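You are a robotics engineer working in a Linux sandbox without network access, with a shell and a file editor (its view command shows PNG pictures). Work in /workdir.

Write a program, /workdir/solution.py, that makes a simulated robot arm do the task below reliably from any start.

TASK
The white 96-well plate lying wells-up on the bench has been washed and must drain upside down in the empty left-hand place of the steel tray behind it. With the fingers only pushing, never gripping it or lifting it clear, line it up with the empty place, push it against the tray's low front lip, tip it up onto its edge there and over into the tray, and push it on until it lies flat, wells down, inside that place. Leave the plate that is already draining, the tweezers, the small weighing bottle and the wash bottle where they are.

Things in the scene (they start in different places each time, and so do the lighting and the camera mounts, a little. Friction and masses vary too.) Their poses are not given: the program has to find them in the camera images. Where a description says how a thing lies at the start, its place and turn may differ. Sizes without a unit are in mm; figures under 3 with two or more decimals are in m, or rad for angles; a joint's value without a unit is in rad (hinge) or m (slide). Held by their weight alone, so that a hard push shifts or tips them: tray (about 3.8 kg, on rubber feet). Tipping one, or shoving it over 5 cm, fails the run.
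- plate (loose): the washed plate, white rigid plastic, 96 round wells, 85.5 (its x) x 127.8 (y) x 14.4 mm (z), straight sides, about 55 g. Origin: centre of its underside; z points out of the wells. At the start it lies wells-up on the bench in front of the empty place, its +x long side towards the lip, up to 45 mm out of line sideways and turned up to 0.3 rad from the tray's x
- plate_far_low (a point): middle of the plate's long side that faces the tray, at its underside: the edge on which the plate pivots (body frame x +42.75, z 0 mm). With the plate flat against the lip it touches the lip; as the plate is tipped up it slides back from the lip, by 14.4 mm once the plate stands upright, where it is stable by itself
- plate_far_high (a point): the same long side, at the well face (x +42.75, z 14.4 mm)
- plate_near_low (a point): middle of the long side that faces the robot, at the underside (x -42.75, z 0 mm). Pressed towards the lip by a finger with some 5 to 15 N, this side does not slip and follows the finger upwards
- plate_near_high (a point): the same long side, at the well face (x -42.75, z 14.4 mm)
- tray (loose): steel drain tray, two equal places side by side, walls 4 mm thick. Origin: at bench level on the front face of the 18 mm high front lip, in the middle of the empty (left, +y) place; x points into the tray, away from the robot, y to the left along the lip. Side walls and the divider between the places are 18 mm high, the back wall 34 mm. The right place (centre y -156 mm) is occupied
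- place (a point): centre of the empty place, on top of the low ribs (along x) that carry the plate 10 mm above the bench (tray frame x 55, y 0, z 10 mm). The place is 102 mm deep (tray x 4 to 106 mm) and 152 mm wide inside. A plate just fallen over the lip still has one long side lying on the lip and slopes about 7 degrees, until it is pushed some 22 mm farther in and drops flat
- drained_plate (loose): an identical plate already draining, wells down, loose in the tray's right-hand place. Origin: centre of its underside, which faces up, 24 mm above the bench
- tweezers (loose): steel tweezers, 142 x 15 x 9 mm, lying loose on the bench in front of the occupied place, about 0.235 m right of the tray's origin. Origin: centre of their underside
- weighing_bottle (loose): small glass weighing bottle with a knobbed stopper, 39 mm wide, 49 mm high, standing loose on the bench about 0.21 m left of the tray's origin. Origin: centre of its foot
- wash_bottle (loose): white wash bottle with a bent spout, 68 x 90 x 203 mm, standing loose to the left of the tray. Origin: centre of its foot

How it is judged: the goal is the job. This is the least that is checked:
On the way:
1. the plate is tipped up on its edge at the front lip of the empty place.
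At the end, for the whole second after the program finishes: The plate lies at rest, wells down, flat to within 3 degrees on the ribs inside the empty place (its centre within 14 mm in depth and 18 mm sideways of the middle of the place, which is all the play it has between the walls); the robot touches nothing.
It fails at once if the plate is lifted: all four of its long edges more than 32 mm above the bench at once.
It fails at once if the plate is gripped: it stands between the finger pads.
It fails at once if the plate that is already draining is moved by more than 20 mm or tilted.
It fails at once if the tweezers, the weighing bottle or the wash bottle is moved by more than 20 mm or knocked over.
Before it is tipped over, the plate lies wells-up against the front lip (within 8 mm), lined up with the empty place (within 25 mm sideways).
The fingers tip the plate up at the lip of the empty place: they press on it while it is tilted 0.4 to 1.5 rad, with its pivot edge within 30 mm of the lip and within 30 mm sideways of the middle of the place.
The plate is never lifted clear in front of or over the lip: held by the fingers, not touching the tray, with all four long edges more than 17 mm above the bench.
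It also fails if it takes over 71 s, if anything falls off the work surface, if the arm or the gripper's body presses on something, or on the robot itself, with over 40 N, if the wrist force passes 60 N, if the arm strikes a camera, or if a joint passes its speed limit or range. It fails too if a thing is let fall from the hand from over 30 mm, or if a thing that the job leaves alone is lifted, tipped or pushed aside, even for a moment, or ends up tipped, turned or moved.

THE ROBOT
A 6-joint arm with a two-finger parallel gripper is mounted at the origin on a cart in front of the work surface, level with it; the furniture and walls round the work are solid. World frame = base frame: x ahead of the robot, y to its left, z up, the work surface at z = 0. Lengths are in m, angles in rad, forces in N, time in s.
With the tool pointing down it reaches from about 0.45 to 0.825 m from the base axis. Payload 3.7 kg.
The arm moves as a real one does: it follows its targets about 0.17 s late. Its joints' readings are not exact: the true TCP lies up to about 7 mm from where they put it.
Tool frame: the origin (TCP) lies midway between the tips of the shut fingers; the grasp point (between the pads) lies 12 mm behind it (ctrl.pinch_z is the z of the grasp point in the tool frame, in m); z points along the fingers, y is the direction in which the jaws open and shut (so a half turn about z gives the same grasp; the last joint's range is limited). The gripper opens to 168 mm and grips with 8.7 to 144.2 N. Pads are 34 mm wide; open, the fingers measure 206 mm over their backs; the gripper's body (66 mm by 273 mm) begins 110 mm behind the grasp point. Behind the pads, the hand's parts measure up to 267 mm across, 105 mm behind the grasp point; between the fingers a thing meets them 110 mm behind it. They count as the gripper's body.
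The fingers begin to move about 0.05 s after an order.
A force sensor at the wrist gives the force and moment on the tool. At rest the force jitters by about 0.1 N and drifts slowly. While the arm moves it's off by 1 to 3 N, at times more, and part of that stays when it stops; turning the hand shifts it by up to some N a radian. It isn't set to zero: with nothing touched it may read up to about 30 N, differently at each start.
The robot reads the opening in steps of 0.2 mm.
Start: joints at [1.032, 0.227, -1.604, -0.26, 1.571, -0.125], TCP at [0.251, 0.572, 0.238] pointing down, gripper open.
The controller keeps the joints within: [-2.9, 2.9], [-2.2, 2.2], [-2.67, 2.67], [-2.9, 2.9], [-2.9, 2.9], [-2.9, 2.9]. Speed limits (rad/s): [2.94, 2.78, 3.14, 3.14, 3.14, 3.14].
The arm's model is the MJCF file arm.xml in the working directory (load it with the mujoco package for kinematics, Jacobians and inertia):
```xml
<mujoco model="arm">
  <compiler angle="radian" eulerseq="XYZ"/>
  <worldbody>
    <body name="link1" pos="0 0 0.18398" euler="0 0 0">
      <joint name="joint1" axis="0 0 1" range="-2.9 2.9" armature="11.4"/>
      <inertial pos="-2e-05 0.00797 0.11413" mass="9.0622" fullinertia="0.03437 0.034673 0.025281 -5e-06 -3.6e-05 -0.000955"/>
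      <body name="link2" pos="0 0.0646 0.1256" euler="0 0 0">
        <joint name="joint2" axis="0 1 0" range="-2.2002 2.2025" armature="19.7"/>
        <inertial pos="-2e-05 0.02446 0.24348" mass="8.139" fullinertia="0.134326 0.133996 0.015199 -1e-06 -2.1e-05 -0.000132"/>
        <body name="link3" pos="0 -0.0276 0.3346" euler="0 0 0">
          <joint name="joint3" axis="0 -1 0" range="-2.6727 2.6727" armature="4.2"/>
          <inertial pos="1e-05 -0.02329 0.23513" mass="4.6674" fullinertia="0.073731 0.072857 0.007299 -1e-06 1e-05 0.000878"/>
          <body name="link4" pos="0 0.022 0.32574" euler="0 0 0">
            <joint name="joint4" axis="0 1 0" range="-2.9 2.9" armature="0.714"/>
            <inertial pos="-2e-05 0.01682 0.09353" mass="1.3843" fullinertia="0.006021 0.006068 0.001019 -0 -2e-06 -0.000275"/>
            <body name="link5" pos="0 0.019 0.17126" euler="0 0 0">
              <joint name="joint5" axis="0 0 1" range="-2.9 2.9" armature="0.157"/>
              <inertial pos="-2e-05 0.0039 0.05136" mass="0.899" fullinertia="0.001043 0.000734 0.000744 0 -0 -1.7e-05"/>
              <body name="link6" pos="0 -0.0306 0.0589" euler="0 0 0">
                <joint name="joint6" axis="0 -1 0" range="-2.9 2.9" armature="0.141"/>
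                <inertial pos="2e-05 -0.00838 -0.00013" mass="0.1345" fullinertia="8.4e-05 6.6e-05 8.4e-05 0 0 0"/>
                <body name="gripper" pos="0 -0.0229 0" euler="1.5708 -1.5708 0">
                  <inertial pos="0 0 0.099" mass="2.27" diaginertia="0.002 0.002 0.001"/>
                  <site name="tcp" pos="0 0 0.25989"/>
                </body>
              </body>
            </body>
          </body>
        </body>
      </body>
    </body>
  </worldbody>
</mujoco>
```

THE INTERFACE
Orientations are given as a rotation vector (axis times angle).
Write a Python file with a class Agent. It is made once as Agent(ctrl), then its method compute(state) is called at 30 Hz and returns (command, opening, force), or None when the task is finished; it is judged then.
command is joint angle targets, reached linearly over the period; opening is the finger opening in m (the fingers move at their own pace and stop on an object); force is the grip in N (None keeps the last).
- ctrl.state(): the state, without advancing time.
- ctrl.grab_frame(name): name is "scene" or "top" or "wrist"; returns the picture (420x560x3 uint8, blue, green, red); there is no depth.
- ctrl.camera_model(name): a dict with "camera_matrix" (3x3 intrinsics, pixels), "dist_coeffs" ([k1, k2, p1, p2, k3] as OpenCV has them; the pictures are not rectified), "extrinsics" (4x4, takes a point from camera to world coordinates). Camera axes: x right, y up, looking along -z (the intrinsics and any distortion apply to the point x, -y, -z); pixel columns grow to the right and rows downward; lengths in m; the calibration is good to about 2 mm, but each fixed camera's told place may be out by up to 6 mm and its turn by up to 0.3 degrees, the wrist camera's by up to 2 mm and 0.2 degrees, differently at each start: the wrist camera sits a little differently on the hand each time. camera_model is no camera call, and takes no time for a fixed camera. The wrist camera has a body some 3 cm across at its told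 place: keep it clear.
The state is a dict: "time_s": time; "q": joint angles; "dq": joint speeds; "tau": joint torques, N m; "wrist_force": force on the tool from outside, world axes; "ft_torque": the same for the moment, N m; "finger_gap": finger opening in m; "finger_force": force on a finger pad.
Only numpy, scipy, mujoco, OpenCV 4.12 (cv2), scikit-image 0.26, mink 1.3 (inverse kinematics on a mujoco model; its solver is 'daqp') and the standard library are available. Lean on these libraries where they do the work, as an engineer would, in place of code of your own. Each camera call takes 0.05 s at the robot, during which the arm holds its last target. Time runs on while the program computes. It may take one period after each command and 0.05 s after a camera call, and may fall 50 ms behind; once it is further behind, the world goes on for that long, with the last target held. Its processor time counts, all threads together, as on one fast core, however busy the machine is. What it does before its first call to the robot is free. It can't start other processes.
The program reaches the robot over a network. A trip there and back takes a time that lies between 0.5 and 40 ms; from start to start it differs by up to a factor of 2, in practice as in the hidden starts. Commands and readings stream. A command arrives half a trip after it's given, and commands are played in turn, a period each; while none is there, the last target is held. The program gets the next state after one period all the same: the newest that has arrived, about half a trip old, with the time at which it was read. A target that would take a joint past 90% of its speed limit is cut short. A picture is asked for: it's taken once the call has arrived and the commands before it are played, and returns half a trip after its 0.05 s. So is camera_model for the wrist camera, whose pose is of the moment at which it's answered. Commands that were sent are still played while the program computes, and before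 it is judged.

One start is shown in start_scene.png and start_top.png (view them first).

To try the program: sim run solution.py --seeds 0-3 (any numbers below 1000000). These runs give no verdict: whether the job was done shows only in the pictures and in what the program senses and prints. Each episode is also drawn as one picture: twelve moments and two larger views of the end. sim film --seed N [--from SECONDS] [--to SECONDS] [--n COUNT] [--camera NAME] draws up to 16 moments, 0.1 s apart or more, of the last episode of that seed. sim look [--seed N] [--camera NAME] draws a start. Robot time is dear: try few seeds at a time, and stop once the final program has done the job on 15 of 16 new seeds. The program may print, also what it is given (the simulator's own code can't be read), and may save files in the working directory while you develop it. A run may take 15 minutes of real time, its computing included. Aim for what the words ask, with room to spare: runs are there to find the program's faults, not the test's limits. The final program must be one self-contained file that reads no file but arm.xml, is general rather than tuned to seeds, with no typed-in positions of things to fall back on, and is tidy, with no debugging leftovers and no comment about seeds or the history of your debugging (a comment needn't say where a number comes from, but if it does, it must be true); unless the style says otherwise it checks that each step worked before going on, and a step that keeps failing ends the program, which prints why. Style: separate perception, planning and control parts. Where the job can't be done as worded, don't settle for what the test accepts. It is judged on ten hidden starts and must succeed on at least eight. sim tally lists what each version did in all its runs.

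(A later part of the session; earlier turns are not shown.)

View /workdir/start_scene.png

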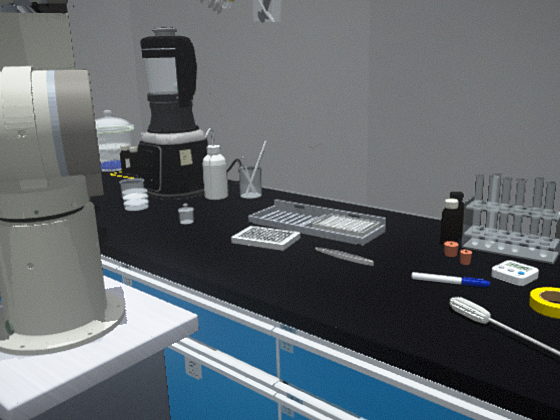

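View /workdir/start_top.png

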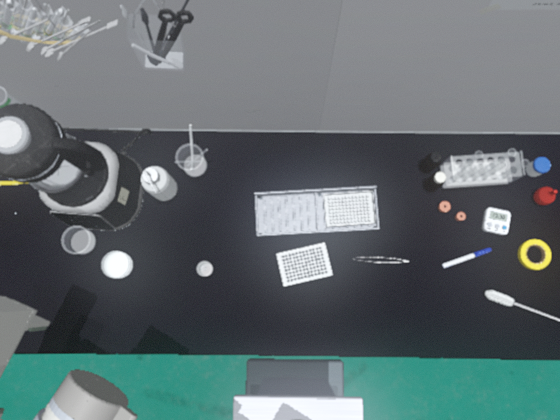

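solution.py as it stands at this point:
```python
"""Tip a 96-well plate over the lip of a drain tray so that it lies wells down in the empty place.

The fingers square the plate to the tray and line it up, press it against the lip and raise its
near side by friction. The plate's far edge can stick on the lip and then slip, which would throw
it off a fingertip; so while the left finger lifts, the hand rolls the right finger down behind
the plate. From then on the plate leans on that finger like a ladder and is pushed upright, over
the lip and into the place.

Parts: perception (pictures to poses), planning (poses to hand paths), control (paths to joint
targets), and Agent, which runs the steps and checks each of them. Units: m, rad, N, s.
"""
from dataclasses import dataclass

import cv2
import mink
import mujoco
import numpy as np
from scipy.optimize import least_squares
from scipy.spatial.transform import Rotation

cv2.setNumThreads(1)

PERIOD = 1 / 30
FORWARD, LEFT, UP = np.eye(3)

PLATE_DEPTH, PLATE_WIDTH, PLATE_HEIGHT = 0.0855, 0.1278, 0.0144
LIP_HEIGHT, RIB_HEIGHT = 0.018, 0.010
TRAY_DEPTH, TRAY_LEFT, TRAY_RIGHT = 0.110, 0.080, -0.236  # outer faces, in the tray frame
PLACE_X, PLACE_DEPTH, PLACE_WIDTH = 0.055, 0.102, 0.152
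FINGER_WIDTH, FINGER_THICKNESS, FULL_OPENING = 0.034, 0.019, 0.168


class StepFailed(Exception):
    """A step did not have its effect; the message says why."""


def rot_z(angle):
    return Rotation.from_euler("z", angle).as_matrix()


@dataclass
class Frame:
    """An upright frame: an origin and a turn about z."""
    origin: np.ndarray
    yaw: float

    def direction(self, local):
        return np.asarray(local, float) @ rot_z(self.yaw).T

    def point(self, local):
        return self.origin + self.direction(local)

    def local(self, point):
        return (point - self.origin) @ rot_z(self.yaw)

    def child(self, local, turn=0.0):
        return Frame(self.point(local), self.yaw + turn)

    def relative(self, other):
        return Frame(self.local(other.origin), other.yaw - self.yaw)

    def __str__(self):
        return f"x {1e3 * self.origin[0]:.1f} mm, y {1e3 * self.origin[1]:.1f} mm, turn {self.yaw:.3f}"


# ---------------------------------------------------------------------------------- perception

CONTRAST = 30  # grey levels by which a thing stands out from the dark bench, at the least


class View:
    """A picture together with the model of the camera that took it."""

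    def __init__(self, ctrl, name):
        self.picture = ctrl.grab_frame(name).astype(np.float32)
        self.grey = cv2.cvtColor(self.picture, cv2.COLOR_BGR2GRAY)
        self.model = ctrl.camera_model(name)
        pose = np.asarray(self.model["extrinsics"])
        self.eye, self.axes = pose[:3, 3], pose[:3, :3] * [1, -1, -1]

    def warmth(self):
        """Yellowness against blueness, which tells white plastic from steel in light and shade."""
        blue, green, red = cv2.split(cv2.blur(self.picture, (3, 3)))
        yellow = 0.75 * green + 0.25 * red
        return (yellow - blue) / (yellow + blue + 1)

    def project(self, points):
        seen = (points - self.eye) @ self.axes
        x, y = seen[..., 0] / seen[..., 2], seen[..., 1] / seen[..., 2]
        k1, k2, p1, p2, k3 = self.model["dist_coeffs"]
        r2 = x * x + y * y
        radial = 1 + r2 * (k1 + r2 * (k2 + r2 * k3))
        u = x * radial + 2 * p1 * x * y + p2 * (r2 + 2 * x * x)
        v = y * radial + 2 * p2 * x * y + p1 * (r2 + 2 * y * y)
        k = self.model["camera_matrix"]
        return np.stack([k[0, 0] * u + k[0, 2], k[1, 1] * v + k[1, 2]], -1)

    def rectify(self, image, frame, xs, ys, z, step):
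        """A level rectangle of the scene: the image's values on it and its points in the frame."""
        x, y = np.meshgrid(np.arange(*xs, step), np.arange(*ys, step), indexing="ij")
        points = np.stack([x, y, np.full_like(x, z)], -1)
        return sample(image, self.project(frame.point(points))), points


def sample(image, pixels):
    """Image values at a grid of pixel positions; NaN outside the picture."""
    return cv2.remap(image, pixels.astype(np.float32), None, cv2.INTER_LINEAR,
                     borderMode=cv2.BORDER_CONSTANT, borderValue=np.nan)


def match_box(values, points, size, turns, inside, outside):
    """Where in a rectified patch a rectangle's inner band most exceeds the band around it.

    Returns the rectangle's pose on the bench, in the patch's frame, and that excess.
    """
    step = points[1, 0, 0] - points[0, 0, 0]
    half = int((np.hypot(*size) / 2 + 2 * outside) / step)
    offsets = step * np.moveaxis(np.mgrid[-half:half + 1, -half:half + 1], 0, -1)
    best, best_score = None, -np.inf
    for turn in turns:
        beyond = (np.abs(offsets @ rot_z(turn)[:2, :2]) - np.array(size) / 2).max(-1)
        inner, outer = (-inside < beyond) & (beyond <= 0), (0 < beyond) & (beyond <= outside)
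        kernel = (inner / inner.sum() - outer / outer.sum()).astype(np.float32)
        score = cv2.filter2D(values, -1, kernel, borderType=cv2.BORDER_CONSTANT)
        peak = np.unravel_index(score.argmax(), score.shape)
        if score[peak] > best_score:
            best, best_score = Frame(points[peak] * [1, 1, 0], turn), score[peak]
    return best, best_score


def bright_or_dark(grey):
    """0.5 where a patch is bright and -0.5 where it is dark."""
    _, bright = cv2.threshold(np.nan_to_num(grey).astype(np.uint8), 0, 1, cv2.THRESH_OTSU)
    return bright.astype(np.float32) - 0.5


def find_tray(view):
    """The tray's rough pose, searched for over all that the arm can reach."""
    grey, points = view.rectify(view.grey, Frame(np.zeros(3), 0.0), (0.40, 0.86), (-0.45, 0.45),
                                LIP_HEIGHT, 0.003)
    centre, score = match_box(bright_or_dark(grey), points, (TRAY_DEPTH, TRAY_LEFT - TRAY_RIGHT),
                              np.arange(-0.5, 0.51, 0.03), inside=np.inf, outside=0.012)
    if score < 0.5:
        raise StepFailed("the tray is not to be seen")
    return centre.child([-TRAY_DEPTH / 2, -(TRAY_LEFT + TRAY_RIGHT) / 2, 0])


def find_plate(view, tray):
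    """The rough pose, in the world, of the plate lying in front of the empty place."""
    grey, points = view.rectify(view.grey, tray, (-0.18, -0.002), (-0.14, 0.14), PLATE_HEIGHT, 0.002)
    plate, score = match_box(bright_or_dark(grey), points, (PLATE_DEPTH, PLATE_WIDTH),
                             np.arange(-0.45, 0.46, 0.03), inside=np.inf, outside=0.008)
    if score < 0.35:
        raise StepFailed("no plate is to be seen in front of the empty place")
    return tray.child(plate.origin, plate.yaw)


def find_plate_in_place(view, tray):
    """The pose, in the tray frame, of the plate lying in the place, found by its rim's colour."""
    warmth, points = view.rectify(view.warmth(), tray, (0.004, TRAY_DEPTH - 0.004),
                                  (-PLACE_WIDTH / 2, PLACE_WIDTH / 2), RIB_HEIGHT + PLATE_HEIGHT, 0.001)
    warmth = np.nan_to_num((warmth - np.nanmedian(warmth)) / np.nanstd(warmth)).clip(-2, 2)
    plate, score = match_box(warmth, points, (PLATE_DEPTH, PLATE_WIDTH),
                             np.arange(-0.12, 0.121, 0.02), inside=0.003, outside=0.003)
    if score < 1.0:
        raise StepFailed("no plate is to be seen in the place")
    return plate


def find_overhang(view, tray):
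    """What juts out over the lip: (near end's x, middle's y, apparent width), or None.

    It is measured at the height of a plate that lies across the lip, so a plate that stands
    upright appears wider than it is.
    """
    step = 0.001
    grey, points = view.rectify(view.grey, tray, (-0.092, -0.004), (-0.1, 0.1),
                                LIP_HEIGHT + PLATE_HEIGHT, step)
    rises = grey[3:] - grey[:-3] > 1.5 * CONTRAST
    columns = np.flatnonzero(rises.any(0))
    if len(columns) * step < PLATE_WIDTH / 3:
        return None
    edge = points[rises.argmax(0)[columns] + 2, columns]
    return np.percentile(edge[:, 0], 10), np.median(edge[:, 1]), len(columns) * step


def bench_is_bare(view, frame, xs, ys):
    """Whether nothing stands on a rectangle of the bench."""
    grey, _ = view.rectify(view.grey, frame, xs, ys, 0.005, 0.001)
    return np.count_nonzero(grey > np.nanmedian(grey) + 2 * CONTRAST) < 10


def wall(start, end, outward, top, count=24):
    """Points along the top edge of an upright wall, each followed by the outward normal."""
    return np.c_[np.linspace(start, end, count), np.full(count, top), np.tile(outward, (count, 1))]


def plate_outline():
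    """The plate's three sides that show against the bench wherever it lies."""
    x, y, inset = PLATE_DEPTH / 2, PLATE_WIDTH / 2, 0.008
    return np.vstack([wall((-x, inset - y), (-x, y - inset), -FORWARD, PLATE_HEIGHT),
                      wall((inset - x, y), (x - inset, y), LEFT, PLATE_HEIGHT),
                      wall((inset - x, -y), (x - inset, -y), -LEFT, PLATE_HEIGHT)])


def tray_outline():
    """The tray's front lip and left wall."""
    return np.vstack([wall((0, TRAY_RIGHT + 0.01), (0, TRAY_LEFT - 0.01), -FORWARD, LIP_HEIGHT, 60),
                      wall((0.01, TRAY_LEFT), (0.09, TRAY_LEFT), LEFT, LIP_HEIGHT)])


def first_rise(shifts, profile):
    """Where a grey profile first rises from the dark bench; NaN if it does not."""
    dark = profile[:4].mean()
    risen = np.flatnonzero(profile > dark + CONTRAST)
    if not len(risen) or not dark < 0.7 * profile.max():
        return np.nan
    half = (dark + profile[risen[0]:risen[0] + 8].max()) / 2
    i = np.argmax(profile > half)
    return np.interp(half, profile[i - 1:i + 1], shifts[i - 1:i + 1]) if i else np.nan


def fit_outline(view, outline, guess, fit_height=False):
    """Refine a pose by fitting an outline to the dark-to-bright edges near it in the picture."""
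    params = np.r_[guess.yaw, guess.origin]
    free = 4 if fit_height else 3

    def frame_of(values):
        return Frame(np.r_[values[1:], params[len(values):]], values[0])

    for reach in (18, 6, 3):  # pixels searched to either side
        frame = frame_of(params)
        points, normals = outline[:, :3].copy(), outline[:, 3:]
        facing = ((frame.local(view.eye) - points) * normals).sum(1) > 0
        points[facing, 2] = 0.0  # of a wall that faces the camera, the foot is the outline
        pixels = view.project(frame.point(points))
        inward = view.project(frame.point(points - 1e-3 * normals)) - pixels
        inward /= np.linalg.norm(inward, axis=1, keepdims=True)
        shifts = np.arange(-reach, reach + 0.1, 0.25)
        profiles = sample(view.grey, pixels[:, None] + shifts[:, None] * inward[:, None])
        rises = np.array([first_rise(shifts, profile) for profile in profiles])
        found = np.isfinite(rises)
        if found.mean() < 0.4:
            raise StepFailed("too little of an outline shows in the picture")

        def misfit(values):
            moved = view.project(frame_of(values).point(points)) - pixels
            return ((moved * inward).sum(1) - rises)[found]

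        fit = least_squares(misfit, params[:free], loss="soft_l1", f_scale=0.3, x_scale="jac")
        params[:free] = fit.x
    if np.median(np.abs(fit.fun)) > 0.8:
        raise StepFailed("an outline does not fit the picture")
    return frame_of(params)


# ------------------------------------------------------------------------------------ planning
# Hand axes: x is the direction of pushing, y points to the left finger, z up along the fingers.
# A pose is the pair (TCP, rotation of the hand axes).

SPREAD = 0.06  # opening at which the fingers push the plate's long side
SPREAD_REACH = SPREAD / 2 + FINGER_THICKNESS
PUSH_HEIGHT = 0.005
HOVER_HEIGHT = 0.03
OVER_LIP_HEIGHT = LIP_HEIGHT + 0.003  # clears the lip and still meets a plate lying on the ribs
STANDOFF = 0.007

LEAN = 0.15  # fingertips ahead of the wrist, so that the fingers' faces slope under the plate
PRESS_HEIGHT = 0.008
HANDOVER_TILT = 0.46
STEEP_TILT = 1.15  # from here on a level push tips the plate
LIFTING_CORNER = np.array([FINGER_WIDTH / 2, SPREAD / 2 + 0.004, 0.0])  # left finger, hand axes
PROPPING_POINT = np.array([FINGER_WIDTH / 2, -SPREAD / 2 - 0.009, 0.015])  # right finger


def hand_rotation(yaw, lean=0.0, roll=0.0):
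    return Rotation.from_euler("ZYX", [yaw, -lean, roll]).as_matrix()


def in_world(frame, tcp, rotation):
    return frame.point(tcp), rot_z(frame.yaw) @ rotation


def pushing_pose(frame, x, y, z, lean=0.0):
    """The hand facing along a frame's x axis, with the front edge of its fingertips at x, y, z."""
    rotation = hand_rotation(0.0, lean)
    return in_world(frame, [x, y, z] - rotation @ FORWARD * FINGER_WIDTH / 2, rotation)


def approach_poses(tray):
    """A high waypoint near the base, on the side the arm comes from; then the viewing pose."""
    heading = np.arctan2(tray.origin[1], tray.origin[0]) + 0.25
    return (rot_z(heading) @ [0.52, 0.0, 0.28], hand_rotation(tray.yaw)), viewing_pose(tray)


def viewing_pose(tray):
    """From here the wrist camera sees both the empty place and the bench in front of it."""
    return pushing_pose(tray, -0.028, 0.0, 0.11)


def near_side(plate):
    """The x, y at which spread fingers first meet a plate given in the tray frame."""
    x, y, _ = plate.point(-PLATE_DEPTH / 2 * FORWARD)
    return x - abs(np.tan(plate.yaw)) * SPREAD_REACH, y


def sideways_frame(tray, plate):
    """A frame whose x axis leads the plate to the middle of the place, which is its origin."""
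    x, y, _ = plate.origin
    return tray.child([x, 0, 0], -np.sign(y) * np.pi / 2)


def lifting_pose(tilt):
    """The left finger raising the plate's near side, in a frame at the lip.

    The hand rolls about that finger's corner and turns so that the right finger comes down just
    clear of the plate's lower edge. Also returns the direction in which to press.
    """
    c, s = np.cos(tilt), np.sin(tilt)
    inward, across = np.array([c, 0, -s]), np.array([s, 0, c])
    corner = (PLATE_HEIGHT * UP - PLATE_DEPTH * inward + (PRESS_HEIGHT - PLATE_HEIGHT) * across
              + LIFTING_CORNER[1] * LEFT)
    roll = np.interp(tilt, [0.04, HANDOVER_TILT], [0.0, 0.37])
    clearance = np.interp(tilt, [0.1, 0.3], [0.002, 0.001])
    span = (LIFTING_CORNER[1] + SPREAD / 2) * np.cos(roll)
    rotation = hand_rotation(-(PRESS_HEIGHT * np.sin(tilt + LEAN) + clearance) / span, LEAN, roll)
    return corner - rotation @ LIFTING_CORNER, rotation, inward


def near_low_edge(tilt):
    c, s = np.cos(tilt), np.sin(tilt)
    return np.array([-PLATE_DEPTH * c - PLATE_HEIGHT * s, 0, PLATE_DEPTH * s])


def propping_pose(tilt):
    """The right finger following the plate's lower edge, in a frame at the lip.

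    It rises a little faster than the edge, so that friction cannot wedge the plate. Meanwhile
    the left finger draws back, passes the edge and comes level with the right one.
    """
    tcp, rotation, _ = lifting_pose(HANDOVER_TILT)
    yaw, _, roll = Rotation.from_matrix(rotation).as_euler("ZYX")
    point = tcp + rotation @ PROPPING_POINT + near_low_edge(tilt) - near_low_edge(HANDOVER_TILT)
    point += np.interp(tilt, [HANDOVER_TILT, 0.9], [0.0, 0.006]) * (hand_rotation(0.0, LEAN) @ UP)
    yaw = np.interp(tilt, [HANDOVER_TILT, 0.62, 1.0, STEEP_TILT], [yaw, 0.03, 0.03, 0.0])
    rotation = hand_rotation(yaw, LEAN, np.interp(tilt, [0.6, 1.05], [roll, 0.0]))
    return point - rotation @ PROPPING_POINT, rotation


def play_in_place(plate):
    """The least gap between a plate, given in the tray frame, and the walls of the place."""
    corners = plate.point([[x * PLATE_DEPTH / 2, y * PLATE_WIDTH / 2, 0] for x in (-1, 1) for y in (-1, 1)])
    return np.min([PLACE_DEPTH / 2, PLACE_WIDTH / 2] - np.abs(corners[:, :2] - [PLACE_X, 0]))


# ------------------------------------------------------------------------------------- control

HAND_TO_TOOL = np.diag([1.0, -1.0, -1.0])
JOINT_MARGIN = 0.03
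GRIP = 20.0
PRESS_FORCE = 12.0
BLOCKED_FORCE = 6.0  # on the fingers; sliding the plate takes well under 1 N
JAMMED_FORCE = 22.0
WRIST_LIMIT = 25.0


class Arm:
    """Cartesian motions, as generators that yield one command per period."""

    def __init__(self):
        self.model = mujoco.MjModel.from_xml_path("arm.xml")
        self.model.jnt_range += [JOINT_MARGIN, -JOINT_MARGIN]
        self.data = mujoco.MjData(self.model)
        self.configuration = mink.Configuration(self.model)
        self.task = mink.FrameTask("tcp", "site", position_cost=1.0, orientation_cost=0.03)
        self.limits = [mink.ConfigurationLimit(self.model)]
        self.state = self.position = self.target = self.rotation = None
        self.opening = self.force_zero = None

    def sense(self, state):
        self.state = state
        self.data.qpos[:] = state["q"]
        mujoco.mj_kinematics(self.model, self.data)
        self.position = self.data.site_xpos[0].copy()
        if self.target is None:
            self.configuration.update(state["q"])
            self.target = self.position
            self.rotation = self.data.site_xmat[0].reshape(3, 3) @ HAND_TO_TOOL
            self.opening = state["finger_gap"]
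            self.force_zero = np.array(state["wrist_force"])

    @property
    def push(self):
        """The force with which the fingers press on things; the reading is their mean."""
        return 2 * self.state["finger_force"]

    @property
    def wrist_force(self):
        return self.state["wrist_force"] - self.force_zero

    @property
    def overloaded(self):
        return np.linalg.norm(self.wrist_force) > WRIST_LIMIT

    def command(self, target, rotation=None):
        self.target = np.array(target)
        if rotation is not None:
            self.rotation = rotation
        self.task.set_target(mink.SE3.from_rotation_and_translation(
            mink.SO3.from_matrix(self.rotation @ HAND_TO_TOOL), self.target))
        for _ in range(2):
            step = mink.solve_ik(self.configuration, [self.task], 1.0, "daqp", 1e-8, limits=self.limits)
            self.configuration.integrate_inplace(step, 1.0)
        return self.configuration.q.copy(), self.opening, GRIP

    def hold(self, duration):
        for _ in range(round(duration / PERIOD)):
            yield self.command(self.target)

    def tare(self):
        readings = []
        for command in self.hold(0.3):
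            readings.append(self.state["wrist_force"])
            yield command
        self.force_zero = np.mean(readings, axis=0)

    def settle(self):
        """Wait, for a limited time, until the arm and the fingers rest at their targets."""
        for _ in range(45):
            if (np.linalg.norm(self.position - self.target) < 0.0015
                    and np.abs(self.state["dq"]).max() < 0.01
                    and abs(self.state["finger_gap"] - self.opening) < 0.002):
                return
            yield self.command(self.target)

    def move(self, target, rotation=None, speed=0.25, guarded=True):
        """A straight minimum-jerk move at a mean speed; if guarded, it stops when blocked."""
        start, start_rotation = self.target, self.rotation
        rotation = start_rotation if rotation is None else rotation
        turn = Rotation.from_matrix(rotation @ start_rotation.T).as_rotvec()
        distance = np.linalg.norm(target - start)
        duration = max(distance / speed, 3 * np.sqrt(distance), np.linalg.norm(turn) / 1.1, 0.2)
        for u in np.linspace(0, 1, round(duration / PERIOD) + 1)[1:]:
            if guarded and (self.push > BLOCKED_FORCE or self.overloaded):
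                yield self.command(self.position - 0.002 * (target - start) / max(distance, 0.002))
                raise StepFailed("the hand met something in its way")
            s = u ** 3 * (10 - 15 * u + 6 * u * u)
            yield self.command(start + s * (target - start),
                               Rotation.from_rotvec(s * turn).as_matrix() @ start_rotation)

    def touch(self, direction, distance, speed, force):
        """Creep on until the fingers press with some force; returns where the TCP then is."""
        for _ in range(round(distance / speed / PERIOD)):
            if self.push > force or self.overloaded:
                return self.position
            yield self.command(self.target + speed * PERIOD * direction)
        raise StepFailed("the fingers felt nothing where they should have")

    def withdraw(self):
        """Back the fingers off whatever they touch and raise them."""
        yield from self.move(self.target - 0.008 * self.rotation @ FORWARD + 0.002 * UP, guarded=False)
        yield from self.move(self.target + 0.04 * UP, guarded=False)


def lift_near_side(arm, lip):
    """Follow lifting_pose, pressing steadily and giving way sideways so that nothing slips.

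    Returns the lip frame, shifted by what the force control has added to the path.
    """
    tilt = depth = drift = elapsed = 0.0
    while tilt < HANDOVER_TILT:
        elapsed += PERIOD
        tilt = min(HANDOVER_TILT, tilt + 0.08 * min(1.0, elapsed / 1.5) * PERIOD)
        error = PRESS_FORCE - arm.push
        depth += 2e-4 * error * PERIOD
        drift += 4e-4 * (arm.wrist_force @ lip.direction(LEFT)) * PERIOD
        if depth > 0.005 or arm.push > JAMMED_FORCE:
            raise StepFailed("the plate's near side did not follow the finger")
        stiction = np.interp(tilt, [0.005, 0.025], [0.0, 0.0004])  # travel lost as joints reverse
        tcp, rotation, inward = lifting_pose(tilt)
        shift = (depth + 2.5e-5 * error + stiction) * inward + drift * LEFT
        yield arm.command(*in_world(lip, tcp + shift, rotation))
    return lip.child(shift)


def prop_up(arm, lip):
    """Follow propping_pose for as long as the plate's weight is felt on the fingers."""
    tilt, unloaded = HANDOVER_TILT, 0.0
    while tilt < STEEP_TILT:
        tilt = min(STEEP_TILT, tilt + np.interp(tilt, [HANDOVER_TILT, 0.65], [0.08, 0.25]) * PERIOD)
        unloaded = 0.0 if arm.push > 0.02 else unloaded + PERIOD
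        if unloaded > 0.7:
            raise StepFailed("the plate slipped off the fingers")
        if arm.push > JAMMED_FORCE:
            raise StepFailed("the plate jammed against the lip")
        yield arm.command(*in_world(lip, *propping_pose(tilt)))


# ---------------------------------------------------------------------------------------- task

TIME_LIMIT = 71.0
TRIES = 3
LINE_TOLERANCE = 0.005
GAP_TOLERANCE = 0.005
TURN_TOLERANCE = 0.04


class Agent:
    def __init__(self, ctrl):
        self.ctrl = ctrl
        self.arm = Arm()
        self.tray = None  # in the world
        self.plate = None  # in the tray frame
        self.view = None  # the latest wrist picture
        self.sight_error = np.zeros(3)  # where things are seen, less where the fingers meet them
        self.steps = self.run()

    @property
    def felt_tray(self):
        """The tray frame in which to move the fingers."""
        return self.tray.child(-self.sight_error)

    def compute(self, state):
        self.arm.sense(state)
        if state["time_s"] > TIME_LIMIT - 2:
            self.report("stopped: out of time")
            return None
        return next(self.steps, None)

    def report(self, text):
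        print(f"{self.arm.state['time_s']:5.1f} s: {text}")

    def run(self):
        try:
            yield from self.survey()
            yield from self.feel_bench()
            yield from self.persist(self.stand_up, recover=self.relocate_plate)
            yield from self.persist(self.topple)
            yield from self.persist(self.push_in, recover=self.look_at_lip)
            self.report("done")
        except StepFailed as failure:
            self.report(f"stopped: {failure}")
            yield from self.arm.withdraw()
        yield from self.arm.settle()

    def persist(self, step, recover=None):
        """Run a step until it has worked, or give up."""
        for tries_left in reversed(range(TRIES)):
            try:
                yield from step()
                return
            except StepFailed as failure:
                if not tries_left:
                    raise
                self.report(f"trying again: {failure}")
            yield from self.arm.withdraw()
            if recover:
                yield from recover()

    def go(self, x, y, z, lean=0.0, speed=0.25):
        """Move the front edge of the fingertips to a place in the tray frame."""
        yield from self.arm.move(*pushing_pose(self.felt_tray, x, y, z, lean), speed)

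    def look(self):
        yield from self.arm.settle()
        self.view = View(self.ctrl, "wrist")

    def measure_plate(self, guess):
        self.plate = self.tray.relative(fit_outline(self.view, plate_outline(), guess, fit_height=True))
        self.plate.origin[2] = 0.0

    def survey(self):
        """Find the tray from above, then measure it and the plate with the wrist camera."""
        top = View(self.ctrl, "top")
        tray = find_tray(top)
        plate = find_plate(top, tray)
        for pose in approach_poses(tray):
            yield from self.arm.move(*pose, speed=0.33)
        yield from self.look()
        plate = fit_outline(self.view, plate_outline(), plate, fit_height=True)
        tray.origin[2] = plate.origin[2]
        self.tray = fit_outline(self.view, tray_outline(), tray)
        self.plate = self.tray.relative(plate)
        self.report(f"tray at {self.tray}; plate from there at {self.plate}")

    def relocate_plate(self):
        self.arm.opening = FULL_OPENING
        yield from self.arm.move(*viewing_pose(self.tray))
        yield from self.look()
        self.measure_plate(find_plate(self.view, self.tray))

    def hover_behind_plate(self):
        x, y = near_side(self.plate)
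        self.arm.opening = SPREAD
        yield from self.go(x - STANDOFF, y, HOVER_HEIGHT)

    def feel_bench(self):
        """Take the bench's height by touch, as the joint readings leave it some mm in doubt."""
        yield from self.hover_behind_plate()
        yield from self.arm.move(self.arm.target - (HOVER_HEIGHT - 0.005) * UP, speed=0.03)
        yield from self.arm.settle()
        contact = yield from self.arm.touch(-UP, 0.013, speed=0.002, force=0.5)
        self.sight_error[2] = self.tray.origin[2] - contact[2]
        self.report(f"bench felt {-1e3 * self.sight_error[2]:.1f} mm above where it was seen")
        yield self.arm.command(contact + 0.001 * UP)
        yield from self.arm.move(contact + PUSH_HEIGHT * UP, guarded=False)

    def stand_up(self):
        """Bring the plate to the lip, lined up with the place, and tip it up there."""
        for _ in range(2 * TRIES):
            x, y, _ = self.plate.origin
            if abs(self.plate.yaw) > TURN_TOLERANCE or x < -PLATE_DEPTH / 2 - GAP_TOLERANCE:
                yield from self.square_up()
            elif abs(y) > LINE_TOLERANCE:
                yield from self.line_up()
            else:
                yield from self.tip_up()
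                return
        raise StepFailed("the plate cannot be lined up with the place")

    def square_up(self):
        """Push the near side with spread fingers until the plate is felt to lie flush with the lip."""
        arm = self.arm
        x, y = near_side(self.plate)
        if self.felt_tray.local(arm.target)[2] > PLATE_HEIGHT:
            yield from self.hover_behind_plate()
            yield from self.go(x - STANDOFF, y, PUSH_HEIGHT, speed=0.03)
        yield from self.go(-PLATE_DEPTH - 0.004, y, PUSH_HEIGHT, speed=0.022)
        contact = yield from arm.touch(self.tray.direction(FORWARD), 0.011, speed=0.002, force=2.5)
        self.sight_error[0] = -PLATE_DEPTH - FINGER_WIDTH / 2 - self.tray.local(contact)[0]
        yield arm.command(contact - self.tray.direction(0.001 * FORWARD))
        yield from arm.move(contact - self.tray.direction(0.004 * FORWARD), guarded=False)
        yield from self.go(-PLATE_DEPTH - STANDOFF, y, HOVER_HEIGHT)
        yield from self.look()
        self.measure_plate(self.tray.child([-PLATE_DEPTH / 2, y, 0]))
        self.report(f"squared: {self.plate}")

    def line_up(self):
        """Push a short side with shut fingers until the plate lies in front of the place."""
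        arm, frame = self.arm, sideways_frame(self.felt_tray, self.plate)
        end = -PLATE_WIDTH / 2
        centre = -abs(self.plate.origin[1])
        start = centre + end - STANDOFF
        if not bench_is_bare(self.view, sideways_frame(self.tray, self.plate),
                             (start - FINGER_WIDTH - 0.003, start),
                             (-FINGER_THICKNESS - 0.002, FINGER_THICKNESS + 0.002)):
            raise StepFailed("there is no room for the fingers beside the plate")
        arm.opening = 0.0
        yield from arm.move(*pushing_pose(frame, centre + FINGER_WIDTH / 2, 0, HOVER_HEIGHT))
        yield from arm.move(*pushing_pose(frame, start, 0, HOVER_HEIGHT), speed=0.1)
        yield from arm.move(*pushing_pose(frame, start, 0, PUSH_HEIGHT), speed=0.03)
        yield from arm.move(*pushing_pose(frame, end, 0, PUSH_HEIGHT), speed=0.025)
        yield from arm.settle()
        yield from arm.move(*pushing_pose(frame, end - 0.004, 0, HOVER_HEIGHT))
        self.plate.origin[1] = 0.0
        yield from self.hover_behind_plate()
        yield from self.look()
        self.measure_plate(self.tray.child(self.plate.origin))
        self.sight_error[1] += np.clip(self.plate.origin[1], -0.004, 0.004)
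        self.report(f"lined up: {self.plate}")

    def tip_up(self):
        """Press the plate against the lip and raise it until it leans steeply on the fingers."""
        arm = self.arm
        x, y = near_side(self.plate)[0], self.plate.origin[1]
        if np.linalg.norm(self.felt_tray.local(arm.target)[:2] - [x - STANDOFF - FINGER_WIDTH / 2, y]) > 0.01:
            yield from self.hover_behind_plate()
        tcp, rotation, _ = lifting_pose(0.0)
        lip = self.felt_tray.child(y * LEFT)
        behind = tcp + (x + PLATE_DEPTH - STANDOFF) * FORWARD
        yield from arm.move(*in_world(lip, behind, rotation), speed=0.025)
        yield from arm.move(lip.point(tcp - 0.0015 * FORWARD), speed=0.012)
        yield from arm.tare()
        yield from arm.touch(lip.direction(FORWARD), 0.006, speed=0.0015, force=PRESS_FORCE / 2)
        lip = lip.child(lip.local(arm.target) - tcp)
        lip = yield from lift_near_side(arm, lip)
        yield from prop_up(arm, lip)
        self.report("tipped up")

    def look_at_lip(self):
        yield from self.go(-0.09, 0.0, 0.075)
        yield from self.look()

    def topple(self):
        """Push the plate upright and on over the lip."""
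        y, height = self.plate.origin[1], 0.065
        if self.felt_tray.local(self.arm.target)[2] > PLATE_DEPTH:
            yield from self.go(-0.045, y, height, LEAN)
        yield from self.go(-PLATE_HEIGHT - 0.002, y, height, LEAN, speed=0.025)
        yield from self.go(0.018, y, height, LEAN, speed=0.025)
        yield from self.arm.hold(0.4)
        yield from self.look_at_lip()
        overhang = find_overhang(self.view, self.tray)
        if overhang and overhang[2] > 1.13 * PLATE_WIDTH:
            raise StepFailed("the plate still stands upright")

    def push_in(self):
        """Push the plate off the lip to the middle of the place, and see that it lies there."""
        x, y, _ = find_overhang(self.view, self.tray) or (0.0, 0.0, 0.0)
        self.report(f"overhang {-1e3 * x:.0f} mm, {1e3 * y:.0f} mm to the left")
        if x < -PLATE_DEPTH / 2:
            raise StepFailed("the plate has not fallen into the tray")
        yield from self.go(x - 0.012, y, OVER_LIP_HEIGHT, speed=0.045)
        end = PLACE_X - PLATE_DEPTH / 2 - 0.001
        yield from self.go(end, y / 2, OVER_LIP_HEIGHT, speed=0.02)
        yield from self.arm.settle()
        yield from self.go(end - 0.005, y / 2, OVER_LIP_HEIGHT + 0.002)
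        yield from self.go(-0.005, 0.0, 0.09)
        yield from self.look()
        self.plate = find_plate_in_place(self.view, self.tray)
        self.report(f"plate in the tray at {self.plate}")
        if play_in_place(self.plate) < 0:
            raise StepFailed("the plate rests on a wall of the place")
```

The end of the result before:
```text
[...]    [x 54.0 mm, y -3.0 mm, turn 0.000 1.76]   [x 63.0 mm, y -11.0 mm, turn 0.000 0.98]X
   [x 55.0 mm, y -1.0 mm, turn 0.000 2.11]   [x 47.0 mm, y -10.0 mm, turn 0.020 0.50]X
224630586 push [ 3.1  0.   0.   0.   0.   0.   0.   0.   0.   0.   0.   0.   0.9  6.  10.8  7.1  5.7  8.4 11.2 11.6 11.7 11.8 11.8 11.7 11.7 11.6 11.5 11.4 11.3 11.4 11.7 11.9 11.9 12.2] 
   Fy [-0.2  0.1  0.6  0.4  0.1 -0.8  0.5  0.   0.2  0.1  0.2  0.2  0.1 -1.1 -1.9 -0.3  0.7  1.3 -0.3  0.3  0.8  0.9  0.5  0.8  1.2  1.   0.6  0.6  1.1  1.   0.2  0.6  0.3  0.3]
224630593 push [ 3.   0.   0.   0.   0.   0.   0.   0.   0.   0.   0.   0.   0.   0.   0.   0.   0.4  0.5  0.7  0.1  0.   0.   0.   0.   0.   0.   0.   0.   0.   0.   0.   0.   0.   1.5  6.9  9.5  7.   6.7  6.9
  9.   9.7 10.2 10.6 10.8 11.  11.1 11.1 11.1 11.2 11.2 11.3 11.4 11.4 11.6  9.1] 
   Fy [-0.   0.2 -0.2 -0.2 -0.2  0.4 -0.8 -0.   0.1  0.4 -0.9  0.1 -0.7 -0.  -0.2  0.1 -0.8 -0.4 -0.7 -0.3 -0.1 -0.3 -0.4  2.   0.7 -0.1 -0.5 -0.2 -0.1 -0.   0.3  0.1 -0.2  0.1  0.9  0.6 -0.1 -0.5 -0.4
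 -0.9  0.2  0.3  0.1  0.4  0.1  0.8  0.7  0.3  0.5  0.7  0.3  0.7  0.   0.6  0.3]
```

```bash
cd /workdir; sed -i 's/score < 1.0:/score < 1.25:/' solution.py; sim run solution.py --seeds 200-203; sim run solution.py --seeds 204-207
```

```text
seed 200: ran (45.58 s, 0.62 s of it while the program computed)
  peaks (forces smoothed over 0.04 s; joint_speed as a share of its limit): {'wrist_N': 13.48, 'joint_speed': 0.7}
  printed:
      4.4 s: tray at x 565.3 mm, y -2.0 mm, turn -0.171; plate from there at x -75.7 mm, y 4.9 mm, turn -0.076
      8.8 s: bench felt 1.1 mm above where it was seen
     12.7 s: squared: x -45.7 mm, y 7.3 mm, turn 0.005
     19.0 s: lined up: x -45.4 mm, y 0.8 mm, turn 0.003
     34.1 s: tipped up
     38.2 s: overhang 34 mm, -0 mm to the left
     44.0 s: plate in the tray at x 51.0 mm, y 0.0 mm, turn 0.000
     44.0 s: done
seed 201: ran (53.96 s, 0.83 s of it while the program computed)
  peaks (forces smoothed over 0.04 s; joint_speed as a share of its limit): {'wrist_N': 14.0, 'joint_speed': 0.29}
  printed:
      4.3 s: tray at x 612.9 mm, y 28.6 mm, turn 0.030; plate from there at x -73.5 mm, y 2.2 mm, turn 0.026
      8.8 s: bench felt 1.0 mm above where it was seen
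     14.0 s: squared: x -43.3 mm, y 0.4 mm, turn -0.003
     27.1 s: tipped up
     31.3 s: overhang 33 mm, 0 mm to the left
     37.0 s: trying again: no plate is to be seen in the place
     39.4 s: overhang -0 mm, 0 mm to the left
     44.1 s: trying again: no plate is to be seen in the place
     46.5 s: overhang -0 mm, 0 mm to the left
     51.3 s: stopped: no plate is to be seen in the place
seed 202: ran (46.89 s, 0.65 s of it while the program computed)
  peaks (forces smoothed over 0.04 s; joint_speed as a share of its limit): {'wrist_N': 13.58, 'joint_speed': 0.67}
  printed:
      4.5 s: tray at x 601.1 mm, y -47.8 mm, turn 0.082; plate from there at x -81.5 mm, y -5.0 mm, turn 0.202
      9.1 s: bench felt 0.9 mm above where it was seen
     15.8 s: squared: x -43.0 mm, y -14.6 mm, turn 0.001
     22.4 s: lined up: x -43.2 mm, y 0.5 mm, turn -0.002
     35.4 s: tipped up
     39.6 s: overhang 33 mm, 1 mm to the left
     45.4 s: plate in the tray at x 54.0 mm, y 0.0 mm, turn 0.000
     45.4 s: done
seed 203: ran (45.73 s, 0.65 s of it while the program computed)
  peaks (forces smoothed over 0.04 s; joint_speed as a share of its limit): {'wrist_N': 13.52, 'joint_speed': 0.69}
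  printed:
      4.3 s: tray at x 517.5 mm, y 64.5 mm, turn -0.147; plate from there at x -81.0 mm, y 32.9 mm, turn -0.039
      7.8 s: bench felt 3.0 mm above where it was seen
     12.2 s: squared: x -46.2 mm, y 33.2 mm, turn -0.001
     19.4 s: lined up: x -46.1 mm, y -0.5 mm, turn 0.003
     34.2 s: tipped up
     38.4 s: overhang 33 mm, -2 mm to the left
     44.2 s: plate in the tray at x 51.0 mm, y -1.0 mm, turn 0.000
     44.2 s: done
seed 200 drawn, picture: /workdir/pics/film_23_200.png
seed 201 drawn, picture: /workdir/pics/film_23_201.png
seed 202 drawn, picture: /workdir/pics/film_23_202.png
seed 203 drawn, picture: /workdir/pics/film_23_203.png
4 run
seed 204: ran (47.07 s, 0.64 s of it while the program computed)
  peaks (forces smoothed over 0.04 s; joint_speed as a share of its limit): {'wrist_N': 14.23, 'joint_speed': 0.7}
  printed:
      4.3 s: tray at x 616.2 mm, y 65.2 mm, turn -0.149; plate from there at x -87.2 mm, y -26.0 mm, turn -0.137
      9.4 s: bench felt -0.0 mm above where it was seen
     15.6 s: squared: x -43.1 mm, y -20.9 mm, turn 0.001
     22.4 s: lined up: x -43.3 mm, y -0.3 mm, turn -0.002
     35.5 s: tipped up
     39.8 s: overhang 33 mm, -1 mm to the left
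     45.5 s: plate in the tray at x 54.0 mm, y -1.0 mm, turn 0.000
     45.5 s: done
seed 205: ran (46.68 s, 0.63 s of it while the program computed)
  peaks (forces smoothed over 0.04 s; joint_speed as a share of its limit): {'wrist_N': 13.99, 'joint_speed': 0.7}
  printed:
      4.4 s: tray at x 579.6 mm, y 23.7 mm, turn -0.170; plate from there at x -78.3 mm, y -32.0 mm, turn -0.241
     10.2 s: bench felt -1.7 mm above where it was seen
     15.3 s: squared: x -43.0 mm, y -22.0 mm, turn -0.001
     22.1 s: lined up: x -43.2 mm, y -0.2 mm, turn -0.003
     35.1 s: tipped up
     39.4 s: overhang 33 mm, -0 mm to the left
     45.2 s: plate in the tray at x 54.0 mm, y 0.0 mm, turn 0.000
     45.2 s: done
seed 206: ran (46.33 s, 0.63 s of it while the program computed)
  peaks (forces smoothed over 0.04 s; joint_speed as a share of its limit): {'wrist_N': 13.8, 'joint_speed': 0.7}
  printed:
      4.3 s: tray at x 589.7 mm, y 55.2 mm, turn -0.100; plate from there at x -69.0 mm, y -34.9 mm, turn 0.218
      8.9 s: bench felt 0.8 mm above where it was seen
     13.9 s: squared: x -43.0 mm, y -45.1 mm, turn 0.003
     21.6 s: lined up: x -43.2 mm, y -0.6 mm, turn -0.001
     34.7 s: tipped up
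     39.0 s: overhang 32 mm, -1 mm to the left
     44.8 s: plate in the tray at x 54.0 mm, y 0.0 mm, turn 0.000
     44.8 s: done
seed 207: ran (38.74 s, 0.64 s of it while the program computed)
  peaks (forces smoothed over 0.04 s; joint_speed as a share of its limit): {'wrist_N': 17.63, 'joint_speed': 0.32}
  printed:
      4.6 s: tray at x 589.7 mm, y -61.1 mm, turn 0.023; plate from there at x -70.7 mm, y -1.5 mm, turn -0.128
      9.5 s: bench felt 0.0 mm above where it was seen
     13.5 s: squared: x -44.2 mm, y 3.4 mm, turn 0.000
     27.2 s: tipped up
     31.4 s: overhang 33 mm, 3 mm to the left
     37.2 s: plate in the tray at x 53.0 mm, y 2.0 mm, turn 0.000
     37.2 s: done
seed 204 drawn, picture: /workdir/pics/film_27_204.png
seed 205 drawn, picture: /workdir/pics/film_27_205.png
seed 206 drawn, picture: /workdir/pics/film_27_206.png
seed 207 drawn, picture: /workdir/pics/film_27_207.png
4 run
```

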